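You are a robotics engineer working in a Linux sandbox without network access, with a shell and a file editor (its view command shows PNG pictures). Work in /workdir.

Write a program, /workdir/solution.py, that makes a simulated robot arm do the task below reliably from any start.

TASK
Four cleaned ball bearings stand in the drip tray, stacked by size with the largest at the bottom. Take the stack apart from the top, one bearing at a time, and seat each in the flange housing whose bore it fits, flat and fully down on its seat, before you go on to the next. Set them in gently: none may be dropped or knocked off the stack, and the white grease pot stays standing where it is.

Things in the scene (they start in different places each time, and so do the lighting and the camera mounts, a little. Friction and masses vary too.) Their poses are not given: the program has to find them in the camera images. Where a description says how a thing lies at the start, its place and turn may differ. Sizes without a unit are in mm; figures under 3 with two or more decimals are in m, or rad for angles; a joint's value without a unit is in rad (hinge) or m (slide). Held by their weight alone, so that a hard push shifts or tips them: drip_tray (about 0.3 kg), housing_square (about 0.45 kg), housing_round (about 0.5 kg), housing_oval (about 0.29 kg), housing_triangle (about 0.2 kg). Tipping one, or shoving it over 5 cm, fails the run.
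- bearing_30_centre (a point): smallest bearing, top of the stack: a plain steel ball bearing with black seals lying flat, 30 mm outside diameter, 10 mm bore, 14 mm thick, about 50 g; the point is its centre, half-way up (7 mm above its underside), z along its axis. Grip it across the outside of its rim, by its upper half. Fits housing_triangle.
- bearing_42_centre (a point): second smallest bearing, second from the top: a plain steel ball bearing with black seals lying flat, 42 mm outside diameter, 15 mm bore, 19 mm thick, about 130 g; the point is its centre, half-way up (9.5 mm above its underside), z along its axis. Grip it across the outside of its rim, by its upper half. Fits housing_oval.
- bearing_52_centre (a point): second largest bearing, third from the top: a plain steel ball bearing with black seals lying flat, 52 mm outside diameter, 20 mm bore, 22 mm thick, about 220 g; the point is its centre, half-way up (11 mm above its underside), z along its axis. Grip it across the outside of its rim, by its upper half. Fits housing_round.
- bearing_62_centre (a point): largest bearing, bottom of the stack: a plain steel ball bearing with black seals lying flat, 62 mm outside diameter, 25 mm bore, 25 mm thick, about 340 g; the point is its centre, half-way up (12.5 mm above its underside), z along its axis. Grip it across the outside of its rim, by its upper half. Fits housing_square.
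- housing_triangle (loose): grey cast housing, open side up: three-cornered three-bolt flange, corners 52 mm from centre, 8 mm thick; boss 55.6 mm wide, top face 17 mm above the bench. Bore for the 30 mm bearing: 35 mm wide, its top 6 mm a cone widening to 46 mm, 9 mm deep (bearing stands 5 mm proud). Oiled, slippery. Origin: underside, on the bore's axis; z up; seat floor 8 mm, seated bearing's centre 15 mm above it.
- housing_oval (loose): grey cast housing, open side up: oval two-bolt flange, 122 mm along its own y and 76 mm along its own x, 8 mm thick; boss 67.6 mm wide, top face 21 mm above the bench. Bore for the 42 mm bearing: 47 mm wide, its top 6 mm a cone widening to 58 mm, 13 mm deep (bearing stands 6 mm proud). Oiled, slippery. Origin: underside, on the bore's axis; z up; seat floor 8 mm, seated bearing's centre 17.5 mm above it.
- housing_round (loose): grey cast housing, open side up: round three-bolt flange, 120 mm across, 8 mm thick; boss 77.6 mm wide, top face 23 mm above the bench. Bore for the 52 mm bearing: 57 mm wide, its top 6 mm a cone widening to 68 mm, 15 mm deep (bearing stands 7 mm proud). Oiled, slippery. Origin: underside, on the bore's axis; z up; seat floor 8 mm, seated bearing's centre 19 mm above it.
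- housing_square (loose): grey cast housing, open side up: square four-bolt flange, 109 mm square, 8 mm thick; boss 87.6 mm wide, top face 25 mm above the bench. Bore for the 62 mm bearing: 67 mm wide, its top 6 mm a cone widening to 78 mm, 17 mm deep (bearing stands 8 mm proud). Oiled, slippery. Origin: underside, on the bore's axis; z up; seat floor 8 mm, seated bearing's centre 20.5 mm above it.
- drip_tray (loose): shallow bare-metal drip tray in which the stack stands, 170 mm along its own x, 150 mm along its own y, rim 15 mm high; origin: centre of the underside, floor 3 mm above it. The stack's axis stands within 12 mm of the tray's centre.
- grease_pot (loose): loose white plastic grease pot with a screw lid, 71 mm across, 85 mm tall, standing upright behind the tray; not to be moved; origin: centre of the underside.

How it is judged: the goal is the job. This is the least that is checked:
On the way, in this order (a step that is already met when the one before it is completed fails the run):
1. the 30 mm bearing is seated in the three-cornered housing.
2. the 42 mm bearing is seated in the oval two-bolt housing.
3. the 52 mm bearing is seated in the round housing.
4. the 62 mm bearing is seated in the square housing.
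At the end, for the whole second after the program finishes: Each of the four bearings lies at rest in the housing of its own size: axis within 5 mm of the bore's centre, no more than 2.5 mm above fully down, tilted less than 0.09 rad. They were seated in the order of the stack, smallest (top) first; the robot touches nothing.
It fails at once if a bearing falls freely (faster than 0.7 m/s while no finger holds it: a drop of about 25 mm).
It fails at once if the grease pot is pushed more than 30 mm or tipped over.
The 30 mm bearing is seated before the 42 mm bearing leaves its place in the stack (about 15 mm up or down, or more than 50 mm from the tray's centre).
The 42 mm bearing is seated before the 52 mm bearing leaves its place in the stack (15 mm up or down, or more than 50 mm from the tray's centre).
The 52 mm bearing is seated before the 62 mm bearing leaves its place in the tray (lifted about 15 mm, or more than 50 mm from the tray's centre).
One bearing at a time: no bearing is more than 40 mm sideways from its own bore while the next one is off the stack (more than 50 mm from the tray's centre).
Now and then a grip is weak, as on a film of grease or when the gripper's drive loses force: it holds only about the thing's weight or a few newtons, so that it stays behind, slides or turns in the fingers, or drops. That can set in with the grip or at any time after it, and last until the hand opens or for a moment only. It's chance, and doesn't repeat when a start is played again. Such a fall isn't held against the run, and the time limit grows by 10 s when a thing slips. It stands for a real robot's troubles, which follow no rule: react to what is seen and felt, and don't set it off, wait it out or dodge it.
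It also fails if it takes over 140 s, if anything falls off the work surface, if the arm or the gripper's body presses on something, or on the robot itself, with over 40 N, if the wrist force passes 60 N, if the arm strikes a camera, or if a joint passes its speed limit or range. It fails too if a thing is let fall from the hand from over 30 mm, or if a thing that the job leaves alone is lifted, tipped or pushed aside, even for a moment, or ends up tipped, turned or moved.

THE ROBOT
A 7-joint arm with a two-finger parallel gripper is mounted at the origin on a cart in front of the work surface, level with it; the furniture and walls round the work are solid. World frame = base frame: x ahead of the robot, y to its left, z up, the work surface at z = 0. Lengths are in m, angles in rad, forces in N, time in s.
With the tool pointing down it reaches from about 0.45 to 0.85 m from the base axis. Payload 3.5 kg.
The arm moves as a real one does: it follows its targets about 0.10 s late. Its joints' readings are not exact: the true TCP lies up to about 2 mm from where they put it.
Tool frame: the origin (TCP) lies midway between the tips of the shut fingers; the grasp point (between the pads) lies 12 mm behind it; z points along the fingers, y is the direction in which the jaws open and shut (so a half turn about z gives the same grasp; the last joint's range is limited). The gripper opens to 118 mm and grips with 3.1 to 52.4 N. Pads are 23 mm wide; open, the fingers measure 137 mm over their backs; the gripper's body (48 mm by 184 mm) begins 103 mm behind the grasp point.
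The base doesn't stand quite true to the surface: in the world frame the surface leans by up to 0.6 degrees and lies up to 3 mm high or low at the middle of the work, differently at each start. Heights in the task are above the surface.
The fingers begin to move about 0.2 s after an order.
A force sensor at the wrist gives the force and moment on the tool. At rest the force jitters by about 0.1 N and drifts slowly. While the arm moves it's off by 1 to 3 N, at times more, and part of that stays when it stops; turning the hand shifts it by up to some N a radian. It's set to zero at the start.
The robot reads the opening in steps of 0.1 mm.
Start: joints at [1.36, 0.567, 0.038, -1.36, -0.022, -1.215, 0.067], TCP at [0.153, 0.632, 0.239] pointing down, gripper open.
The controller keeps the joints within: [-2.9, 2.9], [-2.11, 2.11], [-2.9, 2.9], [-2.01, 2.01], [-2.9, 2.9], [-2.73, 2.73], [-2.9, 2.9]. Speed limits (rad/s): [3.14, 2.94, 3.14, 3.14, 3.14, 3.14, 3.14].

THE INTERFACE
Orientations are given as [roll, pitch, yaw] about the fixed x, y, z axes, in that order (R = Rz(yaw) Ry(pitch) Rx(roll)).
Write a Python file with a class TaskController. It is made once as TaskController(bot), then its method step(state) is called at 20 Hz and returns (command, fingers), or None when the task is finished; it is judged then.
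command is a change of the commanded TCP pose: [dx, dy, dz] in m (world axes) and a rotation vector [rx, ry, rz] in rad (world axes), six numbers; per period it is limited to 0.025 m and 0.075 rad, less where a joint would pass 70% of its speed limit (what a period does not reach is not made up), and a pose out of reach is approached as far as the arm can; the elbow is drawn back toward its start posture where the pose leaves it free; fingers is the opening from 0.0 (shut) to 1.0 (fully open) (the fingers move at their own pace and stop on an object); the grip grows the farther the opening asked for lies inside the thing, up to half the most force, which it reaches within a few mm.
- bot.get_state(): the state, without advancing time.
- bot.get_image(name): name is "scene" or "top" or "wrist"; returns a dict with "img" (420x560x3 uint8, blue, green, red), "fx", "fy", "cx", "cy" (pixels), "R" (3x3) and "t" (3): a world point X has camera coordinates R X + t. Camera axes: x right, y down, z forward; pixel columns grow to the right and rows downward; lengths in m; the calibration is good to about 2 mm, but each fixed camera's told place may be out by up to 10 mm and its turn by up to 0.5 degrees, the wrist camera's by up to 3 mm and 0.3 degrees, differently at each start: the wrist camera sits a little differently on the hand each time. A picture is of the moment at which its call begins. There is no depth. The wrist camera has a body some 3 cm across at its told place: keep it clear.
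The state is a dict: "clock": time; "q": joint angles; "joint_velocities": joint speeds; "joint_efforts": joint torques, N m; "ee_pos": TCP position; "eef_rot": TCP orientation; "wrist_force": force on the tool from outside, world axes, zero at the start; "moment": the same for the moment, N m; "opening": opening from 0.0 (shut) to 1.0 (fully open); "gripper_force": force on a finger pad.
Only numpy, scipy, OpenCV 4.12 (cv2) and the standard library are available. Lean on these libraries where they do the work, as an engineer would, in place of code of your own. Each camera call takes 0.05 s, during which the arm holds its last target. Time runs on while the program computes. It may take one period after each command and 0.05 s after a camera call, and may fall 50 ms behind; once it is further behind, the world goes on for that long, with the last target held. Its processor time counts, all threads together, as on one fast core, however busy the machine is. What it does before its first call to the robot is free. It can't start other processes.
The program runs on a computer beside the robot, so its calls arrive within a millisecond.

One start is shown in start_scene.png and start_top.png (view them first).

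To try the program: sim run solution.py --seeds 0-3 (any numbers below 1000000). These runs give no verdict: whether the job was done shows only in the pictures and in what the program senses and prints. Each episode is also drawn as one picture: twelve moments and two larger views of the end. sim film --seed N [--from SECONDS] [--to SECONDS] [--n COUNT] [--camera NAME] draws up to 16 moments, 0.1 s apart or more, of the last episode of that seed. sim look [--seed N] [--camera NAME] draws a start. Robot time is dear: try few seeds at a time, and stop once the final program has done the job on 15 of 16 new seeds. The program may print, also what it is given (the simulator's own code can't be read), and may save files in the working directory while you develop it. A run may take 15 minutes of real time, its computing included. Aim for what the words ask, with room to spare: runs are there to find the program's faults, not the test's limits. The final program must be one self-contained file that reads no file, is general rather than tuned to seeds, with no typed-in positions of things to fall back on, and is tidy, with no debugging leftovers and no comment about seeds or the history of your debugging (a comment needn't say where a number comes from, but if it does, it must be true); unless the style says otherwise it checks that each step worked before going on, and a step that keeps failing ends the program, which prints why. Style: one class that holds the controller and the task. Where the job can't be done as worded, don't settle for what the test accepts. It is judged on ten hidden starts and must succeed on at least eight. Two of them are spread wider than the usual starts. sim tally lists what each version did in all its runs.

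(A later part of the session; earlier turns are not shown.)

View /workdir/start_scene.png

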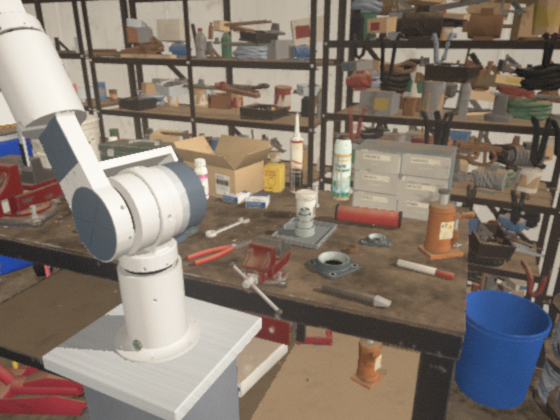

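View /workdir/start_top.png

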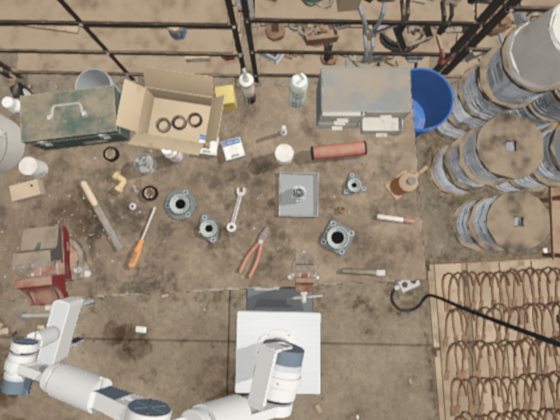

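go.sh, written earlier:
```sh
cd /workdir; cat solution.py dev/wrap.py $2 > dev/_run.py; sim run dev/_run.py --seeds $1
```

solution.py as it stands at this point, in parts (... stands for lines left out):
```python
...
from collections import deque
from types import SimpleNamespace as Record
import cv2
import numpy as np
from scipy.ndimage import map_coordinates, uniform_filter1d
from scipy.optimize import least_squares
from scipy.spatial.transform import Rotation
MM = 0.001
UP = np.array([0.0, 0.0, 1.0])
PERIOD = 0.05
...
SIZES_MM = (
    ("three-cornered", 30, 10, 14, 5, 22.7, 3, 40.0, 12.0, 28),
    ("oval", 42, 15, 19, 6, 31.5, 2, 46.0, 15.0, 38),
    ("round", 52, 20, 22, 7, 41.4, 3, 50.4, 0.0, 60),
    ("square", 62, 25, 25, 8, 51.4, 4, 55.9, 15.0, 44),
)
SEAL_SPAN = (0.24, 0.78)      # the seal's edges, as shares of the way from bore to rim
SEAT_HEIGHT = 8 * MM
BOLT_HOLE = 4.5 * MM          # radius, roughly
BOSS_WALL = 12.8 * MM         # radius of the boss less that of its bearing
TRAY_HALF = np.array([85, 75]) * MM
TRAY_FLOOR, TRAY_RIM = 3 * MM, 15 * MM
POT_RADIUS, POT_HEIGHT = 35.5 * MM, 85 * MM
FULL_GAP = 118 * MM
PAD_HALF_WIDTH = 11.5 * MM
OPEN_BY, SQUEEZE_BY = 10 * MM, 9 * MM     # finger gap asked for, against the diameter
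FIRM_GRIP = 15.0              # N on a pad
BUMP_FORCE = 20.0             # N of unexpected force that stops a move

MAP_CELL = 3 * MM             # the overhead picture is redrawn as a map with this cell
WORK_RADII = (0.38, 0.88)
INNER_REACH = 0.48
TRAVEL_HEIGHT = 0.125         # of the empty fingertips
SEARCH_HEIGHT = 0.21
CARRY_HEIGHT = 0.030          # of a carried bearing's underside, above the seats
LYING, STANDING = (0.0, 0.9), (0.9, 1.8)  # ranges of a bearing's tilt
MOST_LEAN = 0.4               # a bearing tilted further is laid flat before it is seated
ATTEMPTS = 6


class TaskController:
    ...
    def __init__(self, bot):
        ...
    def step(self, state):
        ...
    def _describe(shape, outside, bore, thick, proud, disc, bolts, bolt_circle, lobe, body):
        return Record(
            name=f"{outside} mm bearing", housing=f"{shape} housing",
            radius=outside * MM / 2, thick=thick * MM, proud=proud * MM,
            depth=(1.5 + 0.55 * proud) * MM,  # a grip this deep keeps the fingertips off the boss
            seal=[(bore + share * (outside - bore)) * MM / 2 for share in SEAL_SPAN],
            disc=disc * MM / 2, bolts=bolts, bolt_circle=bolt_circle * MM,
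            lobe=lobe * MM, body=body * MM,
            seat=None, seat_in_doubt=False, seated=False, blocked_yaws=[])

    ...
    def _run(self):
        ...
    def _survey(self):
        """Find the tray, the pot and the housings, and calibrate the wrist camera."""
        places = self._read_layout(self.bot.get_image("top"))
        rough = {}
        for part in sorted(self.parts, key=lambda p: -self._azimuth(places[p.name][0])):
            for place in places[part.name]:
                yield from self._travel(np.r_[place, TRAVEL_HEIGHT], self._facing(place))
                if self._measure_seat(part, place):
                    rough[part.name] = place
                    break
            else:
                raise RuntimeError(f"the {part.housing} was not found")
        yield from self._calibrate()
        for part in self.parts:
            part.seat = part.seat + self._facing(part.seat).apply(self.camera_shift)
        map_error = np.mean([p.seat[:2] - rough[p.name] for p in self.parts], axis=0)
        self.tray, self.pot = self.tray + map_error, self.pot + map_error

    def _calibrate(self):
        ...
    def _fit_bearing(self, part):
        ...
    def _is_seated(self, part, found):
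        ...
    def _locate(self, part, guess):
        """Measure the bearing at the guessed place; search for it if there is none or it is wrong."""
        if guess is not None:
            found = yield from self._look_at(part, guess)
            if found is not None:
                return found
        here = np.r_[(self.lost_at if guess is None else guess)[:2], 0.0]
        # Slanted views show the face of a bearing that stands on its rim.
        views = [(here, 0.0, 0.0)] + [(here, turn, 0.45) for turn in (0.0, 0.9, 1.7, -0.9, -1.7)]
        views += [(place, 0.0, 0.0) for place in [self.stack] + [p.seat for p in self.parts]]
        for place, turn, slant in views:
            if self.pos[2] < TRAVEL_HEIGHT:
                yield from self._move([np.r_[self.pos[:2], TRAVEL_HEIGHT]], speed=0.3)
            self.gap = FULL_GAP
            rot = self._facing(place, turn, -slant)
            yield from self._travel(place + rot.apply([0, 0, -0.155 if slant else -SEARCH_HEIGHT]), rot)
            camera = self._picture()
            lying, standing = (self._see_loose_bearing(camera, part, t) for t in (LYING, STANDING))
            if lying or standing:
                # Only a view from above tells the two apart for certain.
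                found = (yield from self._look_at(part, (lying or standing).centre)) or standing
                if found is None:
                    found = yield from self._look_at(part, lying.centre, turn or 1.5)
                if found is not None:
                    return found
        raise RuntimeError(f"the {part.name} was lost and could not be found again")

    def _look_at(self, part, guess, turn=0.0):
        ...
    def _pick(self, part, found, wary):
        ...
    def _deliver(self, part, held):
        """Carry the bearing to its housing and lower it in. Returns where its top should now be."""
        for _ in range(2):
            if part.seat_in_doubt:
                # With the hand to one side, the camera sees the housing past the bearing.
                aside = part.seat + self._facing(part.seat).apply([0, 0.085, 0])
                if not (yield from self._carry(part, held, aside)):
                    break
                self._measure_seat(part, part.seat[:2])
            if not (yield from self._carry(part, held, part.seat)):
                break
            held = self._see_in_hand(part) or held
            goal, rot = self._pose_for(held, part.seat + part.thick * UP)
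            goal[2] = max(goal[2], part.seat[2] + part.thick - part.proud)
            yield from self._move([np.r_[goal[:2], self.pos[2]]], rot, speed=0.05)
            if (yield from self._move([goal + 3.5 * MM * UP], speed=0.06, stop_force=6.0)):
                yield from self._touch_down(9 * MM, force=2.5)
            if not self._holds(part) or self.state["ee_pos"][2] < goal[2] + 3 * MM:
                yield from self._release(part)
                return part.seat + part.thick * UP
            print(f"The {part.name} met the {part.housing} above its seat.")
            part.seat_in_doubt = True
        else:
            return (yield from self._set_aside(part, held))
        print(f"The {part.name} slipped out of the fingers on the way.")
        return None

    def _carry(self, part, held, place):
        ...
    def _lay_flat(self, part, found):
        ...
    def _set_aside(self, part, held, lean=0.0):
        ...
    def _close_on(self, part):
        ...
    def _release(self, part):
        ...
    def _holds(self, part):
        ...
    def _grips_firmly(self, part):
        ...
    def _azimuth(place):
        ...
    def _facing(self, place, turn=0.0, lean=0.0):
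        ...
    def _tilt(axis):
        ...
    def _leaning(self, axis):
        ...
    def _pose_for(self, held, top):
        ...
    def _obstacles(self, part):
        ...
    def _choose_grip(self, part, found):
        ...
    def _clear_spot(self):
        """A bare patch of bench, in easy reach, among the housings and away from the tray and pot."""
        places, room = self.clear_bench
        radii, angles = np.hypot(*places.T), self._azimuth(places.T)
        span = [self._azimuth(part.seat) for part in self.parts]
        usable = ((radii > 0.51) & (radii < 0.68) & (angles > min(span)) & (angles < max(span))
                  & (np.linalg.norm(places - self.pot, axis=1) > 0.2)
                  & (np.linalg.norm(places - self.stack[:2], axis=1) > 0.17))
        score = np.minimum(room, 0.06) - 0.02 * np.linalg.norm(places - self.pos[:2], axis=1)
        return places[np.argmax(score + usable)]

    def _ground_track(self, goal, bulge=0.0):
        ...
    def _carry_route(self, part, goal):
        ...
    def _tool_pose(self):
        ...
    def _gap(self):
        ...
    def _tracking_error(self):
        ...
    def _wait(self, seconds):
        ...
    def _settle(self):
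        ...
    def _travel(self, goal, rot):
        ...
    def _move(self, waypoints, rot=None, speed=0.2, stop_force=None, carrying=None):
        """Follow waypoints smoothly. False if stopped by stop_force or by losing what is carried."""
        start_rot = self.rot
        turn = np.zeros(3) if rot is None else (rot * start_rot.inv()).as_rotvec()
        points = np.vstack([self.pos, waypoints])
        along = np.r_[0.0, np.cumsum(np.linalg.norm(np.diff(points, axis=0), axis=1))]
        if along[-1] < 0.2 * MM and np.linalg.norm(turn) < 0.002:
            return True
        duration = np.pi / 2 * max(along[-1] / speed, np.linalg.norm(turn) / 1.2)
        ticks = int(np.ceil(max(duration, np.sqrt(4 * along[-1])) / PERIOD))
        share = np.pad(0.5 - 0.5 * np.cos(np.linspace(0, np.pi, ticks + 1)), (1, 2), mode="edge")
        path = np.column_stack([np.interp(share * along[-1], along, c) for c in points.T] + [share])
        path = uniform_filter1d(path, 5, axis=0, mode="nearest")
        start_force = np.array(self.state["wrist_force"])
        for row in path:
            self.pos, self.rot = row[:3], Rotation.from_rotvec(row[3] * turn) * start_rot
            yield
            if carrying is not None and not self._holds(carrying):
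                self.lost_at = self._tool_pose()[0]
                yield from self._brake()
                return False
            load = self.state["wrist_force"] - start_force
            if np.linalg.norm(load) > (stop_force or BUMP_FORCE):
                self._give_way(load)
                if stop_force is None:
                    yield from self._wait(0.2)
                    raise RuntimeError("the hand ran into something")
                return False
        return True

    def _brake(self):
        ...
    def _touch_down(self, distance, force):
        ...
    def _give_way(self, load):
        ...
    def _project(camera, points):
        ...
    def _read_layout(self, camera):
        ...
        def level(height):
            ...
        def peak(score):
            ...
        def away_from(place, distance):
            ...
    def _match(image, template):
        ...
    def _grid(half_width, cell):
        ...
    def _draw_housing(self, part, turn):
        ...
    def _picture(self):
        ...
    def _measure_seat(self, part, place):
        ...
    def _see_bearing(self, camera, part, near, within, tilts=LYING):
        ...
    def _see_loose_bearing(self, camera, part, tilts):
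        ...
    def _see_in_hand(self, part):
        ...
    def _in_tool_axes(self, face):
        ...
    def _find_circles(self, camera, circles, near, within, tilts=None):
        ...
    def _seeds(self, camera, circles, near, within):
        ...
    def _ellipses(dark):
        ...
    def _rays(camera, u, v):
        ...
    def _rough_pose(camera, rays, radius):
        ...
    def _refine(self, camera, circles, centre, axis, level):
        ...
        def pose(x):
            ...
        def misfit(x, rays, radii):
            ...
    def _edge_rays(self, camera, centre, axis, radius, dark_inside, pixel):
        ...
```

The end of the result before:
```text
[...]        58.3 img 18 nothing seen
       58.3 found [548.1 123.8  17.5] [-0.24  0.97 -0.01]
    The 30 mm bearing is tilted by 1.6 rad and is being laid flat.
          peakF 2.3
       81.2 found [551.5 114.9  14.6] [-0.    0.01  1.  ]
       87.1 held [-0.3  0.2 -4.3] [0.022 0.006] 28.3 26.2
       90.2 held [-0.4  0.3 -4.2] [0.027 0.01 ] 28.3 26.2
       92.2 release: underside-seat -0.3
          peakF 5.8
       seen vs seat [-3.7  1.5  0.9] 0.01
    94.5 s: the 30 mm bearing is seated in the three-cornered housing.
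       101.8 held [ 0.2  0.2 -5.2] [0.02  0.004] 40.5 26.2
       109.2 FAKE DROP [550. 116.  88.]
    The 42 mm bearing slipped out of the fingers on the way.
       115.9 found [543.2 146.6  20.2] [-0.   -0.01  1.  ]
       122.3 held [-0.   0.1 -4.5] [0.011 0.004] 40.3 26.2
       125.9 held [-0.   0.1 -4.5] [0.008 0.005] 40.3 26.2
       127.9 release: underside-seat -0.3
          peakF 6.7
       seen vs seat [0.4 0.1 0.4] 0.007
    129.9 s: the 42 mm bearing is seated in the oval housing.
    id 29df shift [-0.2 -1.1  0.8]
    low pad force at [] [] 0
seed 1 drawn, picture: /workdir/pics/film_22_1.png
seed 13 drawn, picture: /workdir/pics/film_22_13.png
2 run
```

```bash
cd /workdir; sim film --seed 13 --from 52 --to 82 --n 16 --camera wrist; python3 -c "
import pickle,numpy as np,cv2
np.set_printoptions(suppress=True,linewidth=200)
for i,a,b in [('1e0d',111.2,113.8),('29df',90.8,93.3)]:
 log,ims,ev=pickle.load(open(f'data/run_{i}.pkl','rb'))
 for k,circles,near,within,level,f,sh in ev:
   st=ims[k][1]
   if f and (len(circles)==1 or a-2<st['clock']<b+4): print(round(st['clock'],1),round(circles[-1][0]*2e3),(f['centre']*1e3).round(1),f['axis'].round(2),(st['ee_pos']*1e3).round(1),st['q'].round(2))
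 for st,p,g in log:
  t=st['clock']
  if a<t<b: print(round(t,2),(p*1000).round(1),((st['ee_pos'])*1000).round(1),st['wrist_force'].round(1),round(g*1e3,1),round(st['opening']*118,1),round(st['gripper_force'],1))
 print()
"
```

```text
picture: /workdir/pics/part_3_13.png
2.3 41 [360.4 359.6  11.1] [0. 0. 1.] [358.2 374.2 125.4] [ 0.99  0.51 -0.17 -1.83  0.12 -0.81 -0.05]
4.1 32 [535.9 377.6  10.4] [0. 0. 1.] [531.8 389.1 125.3] [ 0.73  0.71 -0.08 -1.44  0.06 -1.   -0.  ]
7.4 23 [ 561.  -177.6    7.8] [0. 0. 1.] [ 555.6 -165.9  124.7] [-0.12  0.61 -0.18 -1.66  0.13 -0.89 -0.06]
8.7 51 [ 448.8 -276.2    9.8] [0. 0. 1.] [ 441.9 -265.   125.4] [-0.31  0.52 -0.24 -1.82  0.16 -0.81 -0.09]
109.4 32 [540.  375.1   9.2] [0. 0. 1.] [587.3 306.2  52.3] [ 0.52  0.77  0.02 -1.51 -0.02 -0.85  0.06]
110.8 36 [539.3 375.   57.5] [ 0.01 -0.    1.  ] [538.8 375.3  52.3] [ 0.64  0.76  0.04 -1.53 -0.04 -0.85  0.08]
115.1 36 [535.2 377.4  26.3] [ 0.01 -0.    1.  ] [539.9 374.9 125.2] [ 0.64  0.68  0.02 -1.47 -0.02 -0.99  0.06]
111.22 [539.  375.5  44.1] [538.2 375.5  47.9] [-0.5  0.2 -0.6] 33.0 40.7 26.2
111.28 [539.  375.5  41.5] [538.5 375.6  45.9] [-1.   0.2 -1.6] 33.0 40.7 26.2
111.33 [539.  375.5  38.7] [539.  375.8  43.6] [-1.  -0.1 -1.6] 33.0 40.7 26.2
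111.38 [538.9 375.5  35.9] [539.6 376.1  41.3] [-1.2  0.3 -1.1] 33.0 40.7 26.2
111.42 [538.9 375.5  33.2] [540.2 376.5  39. ] [-1.5 -0.3 -1.4] 33.0 40.7 26.2
111.47 [538.9 375.5  30.8] [540.4 376.6  36.4] [-0.5 -0.2 -1.3] 33.0 40.7 26.2
111.53 [538.9 375.5  28.8] [539.8 376.2  33.6] [-0.9 -0.8 -1.6] 33.0 40.7 26.2
111.58 [538.9 375.5  27.3] [538.9 375.7  30.9] [-0.8 -0.4 -1.4] 33.0 40.7 26.2
111.62 [538.9 375.5  26.3] [538.3 375.3  28.7] [-0.6 -0.7 -1.4] 33.0 40.7 26.2
111.67 [538.9 375.5  25.7] [538.1 375.1  27.2] [-1.3 -0.5 -1.8] 33.0 40.7 26.2
111.72 [538.9 375.5  25.5] [538.1 375.2  26.3] [-0.8 -0.3 -1.4] 33.0 40.7 26.2
111.78 [538.9 375.5  25.4] [538.  375.   25.6] [-1.2 -0.3 -1.6] 33.0 40.7 26.2
111.83 [538.9 375.5  25.2] [537.9 374.9  25.2] [-0.9 -0.2 -1.3] 33.0 40.7 26.2
111.88 [538.9 375.5  24.9] [537.8 374.8  24.9] [-0.9 -0.2 -1.1] 33.0 40.7 26.2
111.92 [538.9 375.5  24.7] [537.8 374.7  24.7] [-0.6 -0.4 -0.9] 33.0 40.7 26.2
111.97 [538.9 375.5  24.4] [537.7 374.6  24.4] [-0.9 -0.2 -0.9] 33.0 40.7 26.2
112.03 [538.9 375.5  24.2] [537.5 374.6  24.1] [-1.1 -0.4 -0.8] 33.0 40.7 26.2
112.08 [538.9 375.5  23.9] [537.4 374.5  23.7] [-1.1 -0.5 -0.8] 33.0 40.7 26.2
112.12 [538.9 375.5  23.7] [537.6 374.7  23.5] [-1.2 -0.3 -1.1] 33.0 40.7 26.2
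112.17 [538.9 375.5  23.4] [538.3 375.2  23.6] [-0.   0.2 -1. ] 33.0 40.7 26.2
112.22 [538.9 375.5  23.2] [538.9 375.6  23.7] [-0.6 -0.  -1.2] 33.0 40.7 26.2
112.28 [538.9 375.5  22.9] [539.1 375.8  23.7] [-0.8 -0.4 -1.1] 33.0 40.7 26.2
112.33 [538.9 375.5  22.7] [539.  375.7  23.5] [-0.7 -0.3 -1.1] 33.0 40.7 26.2
112.38 [538.9 375.5  22.4] [539.  375.7  23.5] [-1.1 -0.6 -1.3] 33.0 40.7 26.2
112.42 [538.9 375.5  22.2] [539.5 376.   23.4] [-1.  -0.1 -1.4] 33.0 40.7 26.2
112.47 [538.9 375.5  21.9] [539.8 376.3  23.3] [-0.9 -0.  -1. ] 33.0 40.7 26.2
112.53 [538.9 375.5  21.7] [540.1 376.5  23.1] [-1.  -0.1 -1.5] 33.0 40.7 26.2
112.58 [538.9 375.5  21.4] [540.3 376.8  22.9] [-0.9 -0.3 -1.3] 33.0 40.7 26.2
112.62 [538.9 375.5  21.2] [540.7 377.   22.8] [-0.7 -0.3 -1.1] 33.0 40.7 26.2
112.67 [538.9 375.5  20.9] [540.6 377.   22.5] [-0.4  0.2 -1. ] 33.0 40.7 26.2
112.72 [538.9 375.5  20.7] [539.9 376.4  21.9] [-0.3 -0.1 -1.3] 33.0 40.7 26.2
112.78 [538.9 375.5  20.4] [539.  375.8  21.2] [-0.8  0.  -0.9] 33.0 40.7 26.6
112.83 [538.9 375.5  20.2] [538.9 375.6  20.9] [-0.9  0.3  4.3] 33.0 40.7 28.8
112.88 [538.9 375.6  21.7] [538.9 375.6  20.9] [-0.8  0.   4.8] 52.0 40.7 29.0
112.92 [538.9 375.6  21.7] [538.9 375.6  20.9] [-0.6 -0.   4.5] 52.0 40.7 29.1
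112.97 [538.9 375.6  21.7] [538.9 375.6  20.9] [-0.5 -0.1  4.6] 52.0 40.5 29.1
113.03 [538.9 375.6  21.7] [538.8 375.6  21. ] [-0.3 -0.   4.4] 52.0 40.5 29.1
113.08 [538.9 375.6  21.7] [538.8 375.2  21. ] [ 0.4 -2.1  7.5] 52.0 45.5 3.7
113.12 [538.9 375.6  22.4] [538.7 374.7  21.1] [ 0.2 -1.   7.8] 52.0 49.8 3.9
113.17 [538.9 375.6  23.1] [538.5 374.5  21.1] [ 0.3 -0.7  7.6] 52.0 51.2 3.8
113.22 [538.9 375.6  23.8] [538.2 374.3  21.1] [ 0.8 -0.1  7.5] 52.0 51.8 3.8
113.28 [538.9 375.6  24.5] [537.9 374.   21.1] [0.9 0.4 7.6] 52.0 51.9 3.8
113.33 [538.9 375.6  24.8] [537.3 373.8  21.1] [ 0.5 -0.3  6.7] 52.0 52.0 3.3
113.38 [538.9 375.6  25.6] [536.8 373.8  21.3] [-0.2 -0.3  1.5] 52.0 52.0 0.9
113.42 [538.9 375.6  27.2] [536.1 373.7  21.6] [-1.6 -0.4 -0.5] 52.0 52.0 0.0
113.47 [538.9 375.6  29.3] [536.2 373.9  22.8] [-1.4 -0.2 -0.9] 52.0 52.0 0.0
113.53 [538.9 375.6  31.7] [537.1 374.5  25.5] [-1.3 -0.2 -0.4] 52.0 52.0 0.0
113.58 [538.9 375.6  33.9] [538.2 375.3  29. ] [-0.3 -0.8  0.5] 52.0 52.0 0.0
113.62 [538.9 375.6  35.5] [539.2 376.   32.5] [-0.2 -0.9  0.2] 52.0 52.0 0.0
113.67 [538.9 375.6  36.3] [539.8 376.4  35.3] [-1.3 -0.4 -0.1] 52.0 52.0 0.0
113.72 [538.9 375.6  36.5] [540.1 376.6  37.2] [-1.1 -0.5  0.3] 52.0 52.0 0.0
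113.78 [538.9 375.6  36.8] [540.4 376.9  38.2] [-0.6 -0.3  0. ] 52.0 52.0 0.0

2.6 23 [397.2 434.9   5.1] [0. 0. 1.] [409.3 446.5 124.9] [ 0.94  0.62 -0.09 -1.6   0.07 -0.92 -0.  ]
4.6 41 [603.6 384.   10. ] [0. 0. 1.] [615.7 392.  125.3] [ 0.62  0.82 -0.01 -1.2   0.01 -1.12  0.04]
8.4 32 [ 645.4 -291.3    7.9] [0. 0. 1.] [ 657.2 -285.5  125. ] [-0.33  0.8  -0.06 -1.24  0.05 -1.1   0.01]
10.1 51 [ 435.7 -343.9    9.5] [0. 0. 1.] [ 448.6 -339.9  125.6] [-0.5   0.57 -0.14 -1.72  0.1  -0.86 -0.03]
90.2 26 [397.2 436.7  54.2] [0.02 0.01 1.  ] [397.3 437.1  50. ] [ 0.88  0.68  0.02 -1.73 -0.01 -0.73  0.07]
94.5 26 [393.4 438.6  24.9] [ 0.01 -0.01  1.  ] [397.1 437.3 125.3] [ 0.9   0.59 -0.02 -1.66  0.01 -0.89  0.04]
90.85 [397.2 437.5  31.1] [399.  439.7  37.3] [ 0.7  0.2 -1. ] 21.0 28.3 26.2
90.9 [397.2 437.5  28.7] [399.1 439.8  34.4] [ 0.2  0.3 -0.6] 21.0 28.3 26.2
90.95 [397.2 437.5  26.7] [398.3 438.9  31.5] [ 0.6  0.6 -1.3] 21.0 28.3 26.2
91.0 [397.2 437.5  25.2] [397.4 437.8  28.8] [-0.4  0.8 -1.3] 21.0 28.3 26.2
91.05 [397.2 437.5  24.2] [396.8 437.1  26.8] [ 0.3  0.4 -1.3] 21.0 28.3 26.2
91.1 [397.2 437.5  23.7] [396.6 436.8  25.4] [-0.2  0.6 -0.9] 21.0 28.3 26.2
91.15 [397.2 437.5  23.4] [396.6 436.8  24.5] [ 0.5  0.8 -0.3] 21.0 28.3 26.2
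91.2 [397.2 437.5  23.3] [396.4 436.6  23.7] [ 0.2  0.8 -0.6] 21.0 28.3 26.2
91.25 [397.2 437.5  23.1] [396.2 436.4  23.3] [ 0.4  0.6 -0.5] 21.0 28.3 26.2
91.3 [397.2 437.5  22.8] [396.1 436.3  22.9] [ 0.3  0.5 -0.5] 21.0 28.3 26.2
91.35 [397.2 437.5  22.6] [396.  436.1  22.5] [ 0.4  0.4 -0.4] 21.0 28.3 26.2
91.4 [397.2 437.5  22.3] [395.9 435.9  22.2] [ 0.5  0.5 -0.4] 21.0 28.3 26.2
91.45 [397.2 437.5  22.1] [396.2 436.3  22.1] [ 0.3  0.2 -0.5] 21.0 28.3 26.2
91.5 [397.2 437.5  21.8] [396.9 437.2  22.3] [ 0.4  0.9 -0.3] 21.0 28.3 26.2
91.55 [397.2 437.5  21.6] [397.5 438.   22.4] [0.7 0.6 0. ] 21.0 28.3 26.2
91.6 [397.2 437.5  21.3] [397.7 438.2  22.3] [ 0.4  0.7 -0.2] 21.0 28.3 26.2
91.65 [397.2 437.5  21.1] [397.6 438.1  22.2] [ 0.5  0.6 -0.5] 21.0 28.3 26.2
91.7 [397.2 437.5  20.8] [397.5 438.   22.1] [ 0.3  0.6 -0.5] 21.0 28.3 26.2
91.75 [397.2 437.5  20.6] [397.5 438.   22. ] [ 0.1  0.4 -0.4] 21.0 28.3 26.2
91.8 [397.2 437.5  20.3] [397.9 438.4  21.8] [0.6 0.4 0.1] 21.0 28.3 26.2
91.85 [397.2 437.5  20.1] [398.1 438.6  21.6] [-0.   0.9 -0.2] 21.0 28.3 26.2
91.9 [397.2 437.5  19.8] [398.2 438.9  21.3] [ 0.1  0.7 -0.5] 21.0 28.3 26.2
91.95 [397.2 437.5  19.6] [398.4 439.1  21. ] [ 0.4  0.4 -0.5] 21.0 28.3 26.2
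92.0 [397.2 437.5  19.3] [398.6 439.3  20.8] [ 0.4  0.4 -0.4] 21.0 28.3 26.2
92.05 [397.2 437.5  19.1] [398.4 439.   20.5] [-0.2  0.6 -0.8] 21.0 28.3 26.2
92.1 [397.2 437.5  18.8] [397.7 438.3  19.9] [ 0.2  0.4 -0.6] 21.0 28.3 26.2
92.15 [397.2 437.5  18.6] [397.4 437.7  19.5] [0.5 1.  3.8] 21.0 28.3 28.3
92.2 [397.4 437.7  20.3] [397.4 437.8  19.5] [0.3 1.1 5.1] 40.0 28.3 28.8
92.25 [397.4 437.7  20.3] [397.4 437.7  19.5] [0.7 1.3 4.6] 40.0 28.3 28.6
92.3 [397.4 437.7  20.3] [397.3 437.7  19.5] [0.8 1.3 4.4] 40.0 28.3 28.5
92.35 [397.4 437.7  20.3] [397.3 437.7  19.5] [0.8 1.3 4.2] 40.0 28.3 28.4
92.4 [397.4 437.7  20.3] [397.1 437.   19.6] [ 1.7 -0.6  6. ] 40.0 33.3 2.7
92.45 [397.4 437.7  21. ] [396.9 436.2  19.6] [ 1.1 -0.3  5. ] 40.0 37.7 2.5
92.5 [397.4 437.7  21.7] [396.6 435.7  19.6] [1.7 0.5 4.7] 40.0 39.2 2.3
92.55 [397.4 437.7  22.4] [396.  435.5  19.7] [1.  0.5 1.3] 40.0 39.7 0.7
92.6 [397.4 437.7  22.4] [395.5 435.7  20.1] [ 0.2  0.5 -0.1] 40.0 39.9 0.0
92.65 [397.4 437.7  22.6] [395.9 436.6  20.7] [0.2 0.8 0.4] 40.0 39.9 0.0
92.7 [397.4 437.7  23.5] [396.5 437.5  21.4] [0.4 0.6 0.3] 40.0 40.0 0.0
92.75 [397.4 437.7  25. ] [396.9 438.   22.1] [0.1 0.6 0.1] 40.0 40.0 0.0
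92.8 [397.4 437.7  27.2] [397.1 438.3  23.3] [0.4 0.7 0.5] 40.0 40.0 0.0
92.85 [397.4 437.7  29.6] [397.1 438.3  25.3] [-0.5  0.6  0.2] 40.0 40.0 0.0
92.9 [397.4 437.7  31.8] [397.3 438.1  27.8] [-0.2  0.5  0.3] 40.0 40.0 0.0
92.95 [397.4 437.7  33.4] [397.7 437.8  30.5] [-0.1  0.2  0.5] 40.0 40.0 0.0
93.0 [397.4 437.7  34.2] [398.  437.7  32.9] [ 0.5  0.  -0. ] 40.0 40.0 0.0
93.05 [397.4 437.7  34.4] [398.2 437.8  34.5] [0.6 0.3 0.2] 40.0 40.0 0.0
93.1 [397.4 437.7  34.7] [398.1 438.   35.2] [0.5 0.4 0.1] 40.0 40.0 0.0
93.15 [397.4 437.7  35.7] [397.8 438.2  35.3] [0.3 0.7 0.2] 40.0 40.0 0.0
93.2 [397.4 437.7  38. ] [397.5 438.3  35.3] [ 0.6  0.4 -0.7] 40.0 40.0 0.0
93.25 [397.4 437.7  41.9] [396.9 437.8  36.1] [ 0.9  0.7 -0.8] 40.0 40.0 0.0
```

```bash
cd /workdir; cat > dev/an5.py <<'E'
import pickle,glob,sys,numpy as np
R=[]
for fn in glob.glob('data/run_*.pkl'):
    log,ims,ev=pickle.load(open(fn,'rb')); t=np.array([l[0]['clock'] for l in log]); g=np.array([l[2] for l in log]); pad=np.array([l[0]['gripper_force'] for l in log]); z=np.array([l[0]['ee_pos'][2] for l in log]); op=np.array([l[0]['opening'] for l in log])*.118
    for k in np.flatnonzero((np.diff(g)>.015)&(pad[:-1]>20)&(z[:-1]<.035)):
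        H=[(ims[e[0]][1],e[5],e[1]) for e in ev if e[5] and len(e[1])==2 and t[k]-4<ims[e[0]][1]['clock']<t[k] and np.ndim(e[3])==0 and e[3]>.01]
        if not H or k+8>len(t): continue
        st,f,c=H[-1]; D=round(op[k]*1e3+1.3,-1); proud={30:5,40:6,50:7,60:8}.get(D)
        if proud and st['ee_pos'][2]>z[k]+.015: R.append((D,round(proud-(f['centre'][2]-st['ee_pos'][2])*1e3,1),round(pad[k+1]-26.2,1),round(pad[k+6],1),fn[9:13]))
for r in sorted(R): print(*r)
E
python3 dev/an5.py | column -c 200
```

View /workdir/pics/part_3_13.png

```text
bash: column: command not found
Exception ignored on flushing sys.stdout:
BrokenPipeError: [Errno 32] Broken pipe
```

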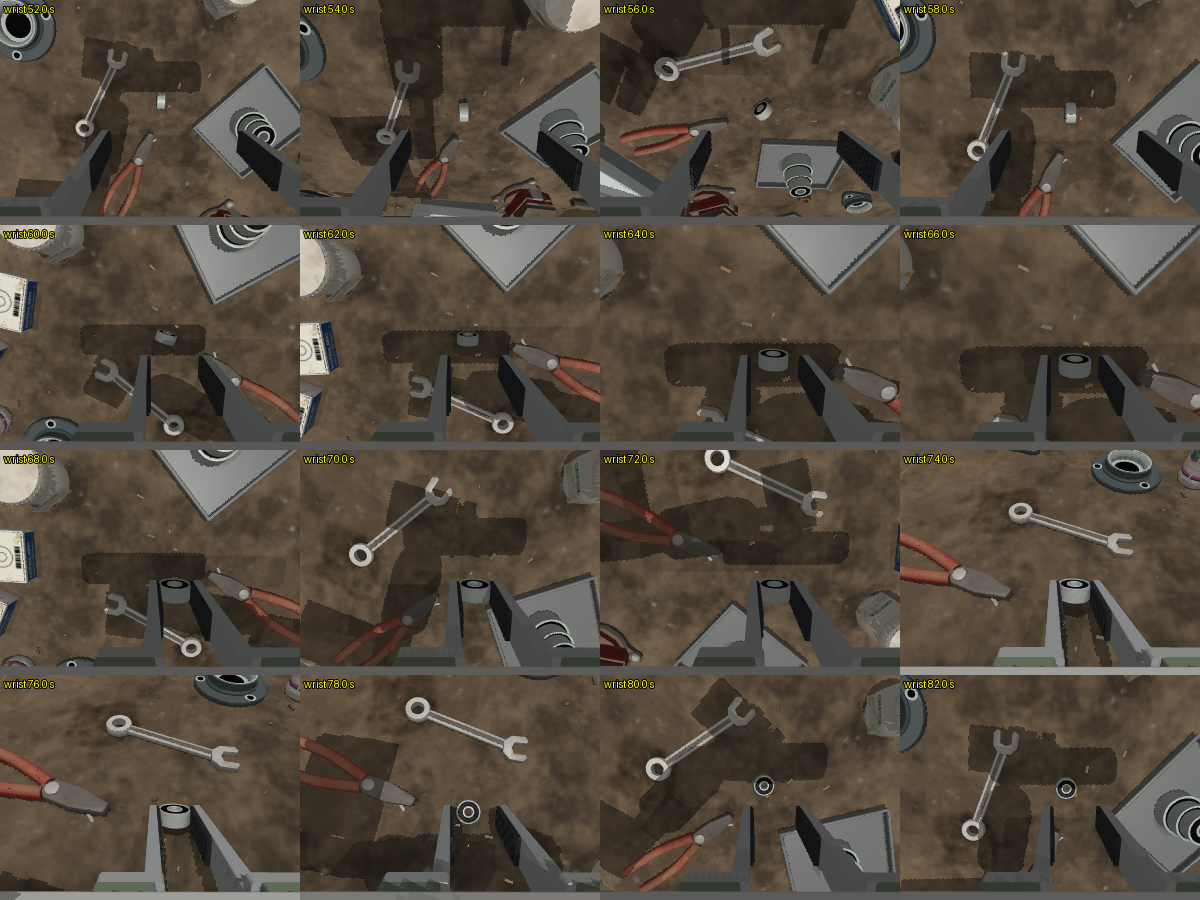

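```bash
cd /workdir; python3 dev/an5.py | paste - - - -
```

```text
30.0 0.6 -0.0 0.0 38ad	30.0 0.6 0.0 1.7 6569	30.0 0.6 5.2 10.8 1e0d	30.0 0.8 -0.0 0.0 832c
30.0 0.8 2.6 2.5 29df	30.0 1.0 0.0 0.0 832c	30.0 1.5 0.0 0.0 11bb	30.0 1.6 0.1 0.3 c479
30.0 1.7 0.0 0.0 f5a4	30.0 2.0 0.0 0.0 fc8f	30.0 2.0 0.0 0.2 8ab3	30.0 2.2 -0.1 0.0 a0d8
30.0 2.2 0.0 1.1 b731	30.0 2.4 0.0 0.0 5506	40.0 0.5 0.0 0.0 832c	40.0 0.6 -0.0 0.0 38ad
40.0 0.7 0.1 0.0 f5a4	40.0 0.7 2.9 7.0 5506	40.0 0.8 0.0 0.0 8ab3	40.0 0.8 2.8 3.9 1e0d
40.0 0.9 0.6 3.8 c479	40.0 1.1 0.0 1.5 fc8f	40.0 1.4 0.0 0.0 11bb	40.0 1.5 0.0 0.0 29df
40.0 1.7 0.0 0.0 b731	40.0 1.8 0.0 0.0 6569	40.0 1.8 0.0 0.0 a0d8	50.0 0.2 -0.0 0.0 38ad
50.0 0.2 1.5 7.1 6569	50.0 0.7 -0.0 0.0 8ab3	50.0 0.7 0.0 4.9 f5a4	50.0 1.0 2.1 5.5 c479
50.0 1.1 -0.0 0.0 832c	50.0 1.4 -0.0 0.0 b731	50.0 2.2 0.0 0.0 11bb	60.0 0.5 -0.0 0.0 832c
60.0 0.6 0.0 0.0 6569	60.0 0.7 -0.0 0.0 8ab3	60.0 1.1 -0.0 0.0 38ad	60.0 1.1 0.0 0.0 f5a4
60.0 1.1 0.0 6.1 c479	60.0 2.2 0.0 0.0 11bb	60.0 2.2 0.0 0.0 b731
```

```bash
cd /workdir; python3 - <<'E'
s=open('solution.py').read()
def rep(a,b,n=1):
    global s
    assert s.count(a)>=1,a
    s=s.replace(a,b)
rep("depth=(1.5 + 0.55 * proud) * MM,  # a grip","depth=(1.0 + 0.6 * proud) * MM,   # a grip")
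rep("self._facing(part.seat).apply([0, 0.085, 0])","self._facing(part.seat).apply([0, np.copysign(0.09, part.seat[1]), 0])")
rep("# With the hand to one side, the camera","# With the hand toward the middle, the camera")
rep("speed=0.06, stop_force=6.0)):\n                yield from self._touch_down(9","speed=0.045, stop_force=6.0,\n                                      carrying=part)):\n                yield from self._touch_down(9")
rep('''            yield from self._travel(place + rot.apply([0, 0, -0.155 if slant else -SEARCH_HEIGHT]), rot)
''','''            goal = place + rot.apply([0, 0, -0.155])
            if not slant or np.hypot(*goal[:2]) > EASY_REACH[1]:
                goal = place + rot.apply([0, 0, -SEARCH_HEIGHT])
            yield from self._travel(goal, rot)
''')
rep("SEARCH_HEIGHT = 0.21","SEARCH_HEIGHT = 0.225")
rep("INNER_REACH = 0.48\n","INNER_REACH = 0.48\nEASY_REACH = (0.51, 0.68)     # radii at which the hand has room to lean\n")
rep("(radii > 0.51) & (radii < 0.68) & (angles > min(span)) & (angles < max(span))\n","(radii > EASY_REACH[0]) & (radii < EASY_REACH[1])\n                  & (angles > min(span)) & (angles < max(span))\n")
rep("        rough = {}\n","        self.gap = 0.09\n        rough = {}\n")
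rep("np.linalg.norm(turn) / 1.2","np.linalg.norm(turn) / 1.35")
open('solution.py','w').write(s)
E
cat > dev/own.py <<'E'

_W=TaskController
class TaskController(_W):
    def _carry(s,part,held,place):
        if part.name in s.done_fake or len(s.done_fake)>=3 or (part is s.parts[0] and int(s.stack[0]*1e5)%2): return (yield from super()._carry(part,held,place))
        s.done_fake.add(part.name)
        rng=np.random.default_rng(int(s.stack[0]*1e6)+len(s.done_fake)); d=s.pos-place; d[2]=0; off=rng.uniform(.007,part.radius+.018)
        yield from super()._carry(part,held,place+d/np.linalg.norm(d)*off)
        print(f"   {s.state['clock']:.1f} FAKE DROP off {off*1e3:.0f}",(part.seat*1e3).round()); s.gap=2*part.radius+.004; yield from s._wait(.4); s.lost_at=s.pos
        return False
E
bash dev/go.sh 20-22 dev/own.py
```

```text
seed 20: ran (120.27 s, 0.87 s of it while the program computed)
  peaks (forces smoothed over 0.04 s; joint_speed as a share of its limit): {'wrist_N': 18.78, 'joint_speed': 0.35}
  printed:
    The grip on the 30 mm bearing did not build up.
          peakF 0.5
    The grip on the 30 mm bearing did not build up.
          peakF 0.8
       37.3 held [-0.1  0.6 -3.3] [ 0.047 -0.004] 28.3 26.2
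       40.5 held [ 0.2  0.5 -4.5] [0.017 0.001] 28.3 26.2
       42.8 release: underside-seat 0.2
          peakF 18.8
       seen vs seat [-0.1 -2.  -0.1] 0.019
    45.7 s: the 30 mm bearing is seated in the three-cornered housing.
       52.9 held [-0.5  0.6 -3.4] [0.032 0.   ] 40.4 26.2
       56.0 FAKE DROP off 36 [ 522. -351.   10.]
    The 42 mm bearing slipped out of the fingers on the way.
       59.7 found [ 548.8 -266.1   21.2] [0. 0. 1.]
       65.9 held [ 0.6  0.5 -4.5] [0.005 0.002] 40.3 26.2
       68.1 held [ 0.7  0.5 -4.6] [0.001 0.009] 40.3 26.2
       70.1 release: underside-seat 0.3
          peakF 4.7
       seen vs seat [-0.2  0.9  0.8] 0.002
    72.4 s: the 42 mm bearing is seated in the oval housing.
       79.2 held [ 0.6  0.5 -5.1] [ 0.028 -0.006] 50.5 26.2
       81.2 FAKE DROP off 14 [ 482. -207.   10.]
    The 52 mm bearing slipped out of the fingers on the way.
       85.0 found [ 509.2 -111.5   23. ] [-0.  0.  1.]
       91.0 held [0.7 0.  4.3] [ 0.014 -0.01 ] 43.0 0.0
    The 52 mm bearing slipped as it was lifted.
          peakF 0.3
       93.3 found [ 509.2 -111.5   22.8] [0. 0. 1.]
       99.0 held [ 0.8  0.4 -5.4] [ 0.012 -0.011] 50.3 26.2
       101.3 held [ 0.8  0.4 -5.4] [ 0.006 -0.007] 50.3 26.2
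       103.4 release: underside-seat -0.3
          peakF 8.2
       seen vs seat [-0.6  0.8  0.5] 0.003
    106.2 s: the 52 mm bearing is seated in the round housing.
       113.0 held [-0.6  0.5 -5.1] [ 0.017 -0.   ] 60.7 26.2
       115.2 FAKE DROP off 28 [619. 330.   7.]
    The 62 mm bearing slipped out of the fingers on the way.
       seen vs seat [0.4 3.5 0. ] 0.004
    118.8 s: the 62 mm bearing is seated in the square housing.
    All four bearings are seated.
    id 989b shift [0.1 0.7 0.9]
    low pad force at [] [] 0
seed 21: ran (111.23 s, 0.83 s of it while the program computed)
  peaks (forces smoothed over 0.04 s; joint_speed as a share of its limit): {'wrist_N': 12.1, 'joint_speed': 0.36}
  printed:
       24.9 held [-0.7  0.1 -3.6] [ 0.023 -0.002] 28.2 26.2
       28.2 FAKE DROP off 25 [461. 379.   8.]
    The 30 mm bearing slipped out of the fingers on the way.
       31.8 found [475.3 320.7  13.7] [0.02 0.05 1.  ]
       38.0 held [-0.4  0.3 -3.2] [-0.024  0.025] 28.1 26.2
       40.8 held [-0.4  0.3 -2.9] [-0.028  0.021] 28.1 26.2
       42.8 release: underside-seat 0.2
          peakF 5.0
       seen vs seat [0.5 0.4 0.9] 0.024
    45.1 s: the 30 mm bearing is seated in the three-cornered housing.
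       52.0 held [-0.2  0.1 -5.7] [ 0.01  -0.001] 40.5 26.2
       56.0 FAKE DROP off 32 [ 518. -390.   11.]
    The 42 mm bearing slipped out of the fingers on the way.
       59.6 found [ 543.7 -304.3   21.8] [0.01 0.01 1.  ]
       65.6 held [ 0.4  0.1 -4.9] [ 0.011 -0.001] 40.5 26.2
       67.9 held [ 0.4  0.1 -4.8] [ 0.011 -0.005] 40.5 26.2
       70.0 release: underside-seat -0.8
          peakF 8.7
       seen vs seat [ 0.2 -0.4 -0.5] 0.012
    72.0 s: the 42 mm bearing is seated in the oval housing.
       78.8 held [ 0.5  0.1 -5.9] [ 0.004 -0.002] 50.8 26.2
       80.4 FAKE DROP off 22 [ 568. -225.   10.]
    The 52 mm bearing slipped out of the fingers on the way.
       84.1 found [ 601.7 -120.4   23.6] [ 0. -0.  1.]
       90.1 held [-0.3  0.1 -5.4] [ 0.005 -0.001] 50.8 26.2
       92.8 held [-0.3  0.1 -5.3] [ 0.008 -0.   ] 50.8 26.2
       94.7 release: underside-seat 0.2
          peakF 6.0
       seen vs seat [-0.2  0.2  0.5] 0.006
    96.9 s: the 52 mm bearing is seated in the round housing.
       98.7 found [657.   45.3  28.6] [ 0. -0.  1.]
       103.3 held [-0.1  0.1 -5.8] [0.005 0.   ] 60.6 26.2
       105.5 held [-0.1  0.1 -5.7] [ 0.01  -0.005] 60.6 26.2
       107.4 release: underside-seat -0.2
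          peakF 2.5
       seen vs seat [-1.  -0.6  0.3] 0.014
    109.8 s: the 62 mm bearing is seated in the square housing.
    All four bearings are seated.
    id dfce shift [-1.3  0.3  1. ]
    low pad force at [] [] 0
seed 22: ran (84.51 s, 0.81 s of it while the program computed)
  peaks (forces smoothed over 0.04 s; joint_speed as a share of its limit): {'wrist_N': 9.02, 'joint_speed': 0.35}
  printed:
       24.6 held [ 0.4  0.3 -3.6] [ 0.011 -0.003] 28.0 26.2
       27.4 held [ 0.4  0.3 -3.5] [ 0.024 -0.001] 28.0 26.2
       29.4 release: underside-seat 0.1
          peakF 4.7
       seen vs seat [-0.5  0.3  1. ] 0.014
    32.3 s: the 30 mm bearing is seated in the three-cornered housing.
       38.3 held [-0.1  0.3 -4.1] [0.011 0.   ] 40.2 26.2
       41.3 FAKE DROP off 12 [466. 367.   6.]
    The 42 mm bearing slipped out of the fingers on the way.
       seen vs seat [0.3 3.5 0.6] 0.007
    45.3 s: the 42 mm bearing is seated in the oval housing.
       51.6 held [-0.1  0.3 -4.7] [0.007 0.002] 50.3 26.2
       53.9 FAKE DROP off 32 [ 419. -298.    8.]
    The 52 mm bearing slipped out of the fingers on the way.
       seen vs seat [ 8.8 30.8 14.9] 0.007
       63.8 held [ 0.   0.3 -4.8] [-0.002 -0.003] 50.3 26.2
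       66.0 held [ 0.1  0.3 -5. ] [-0.005 -0.005] 50.3 26.2
       68.1 release: underside-seat -0.1
          peakF 5.6
       seen vs seat [ 0.1  0.6 -0.4] 0.0
    70.3 s: the 52 mm bearing is seated in the round housing.
       76.9 held [-0.1  0.3 -5.6] [ 0.    -0.001] 60.2 26.2
       79.4 FAKE DROP off 24 [ 564. -311.    8.]
    The 62 mm bearing slipped out of the fingers on the way.
       seen vs seat [ 1.5 -3.4  0.1] 0.002
    83.1 s: the 62 mm bearing is seated in the square housing.
    All four bearings are seated.
    id d63d shift [ 0.7  0.3 -1.5]
    low pad force at [] [] 0
seed 20 drawn, picture: /workdir/pics/film_25_20.png
seed 21 drawn, picture: /workdir/pics/film_25_21.png
seed 22 drawn, picture: /workdir/pics/film_25_22.png
3 run
```

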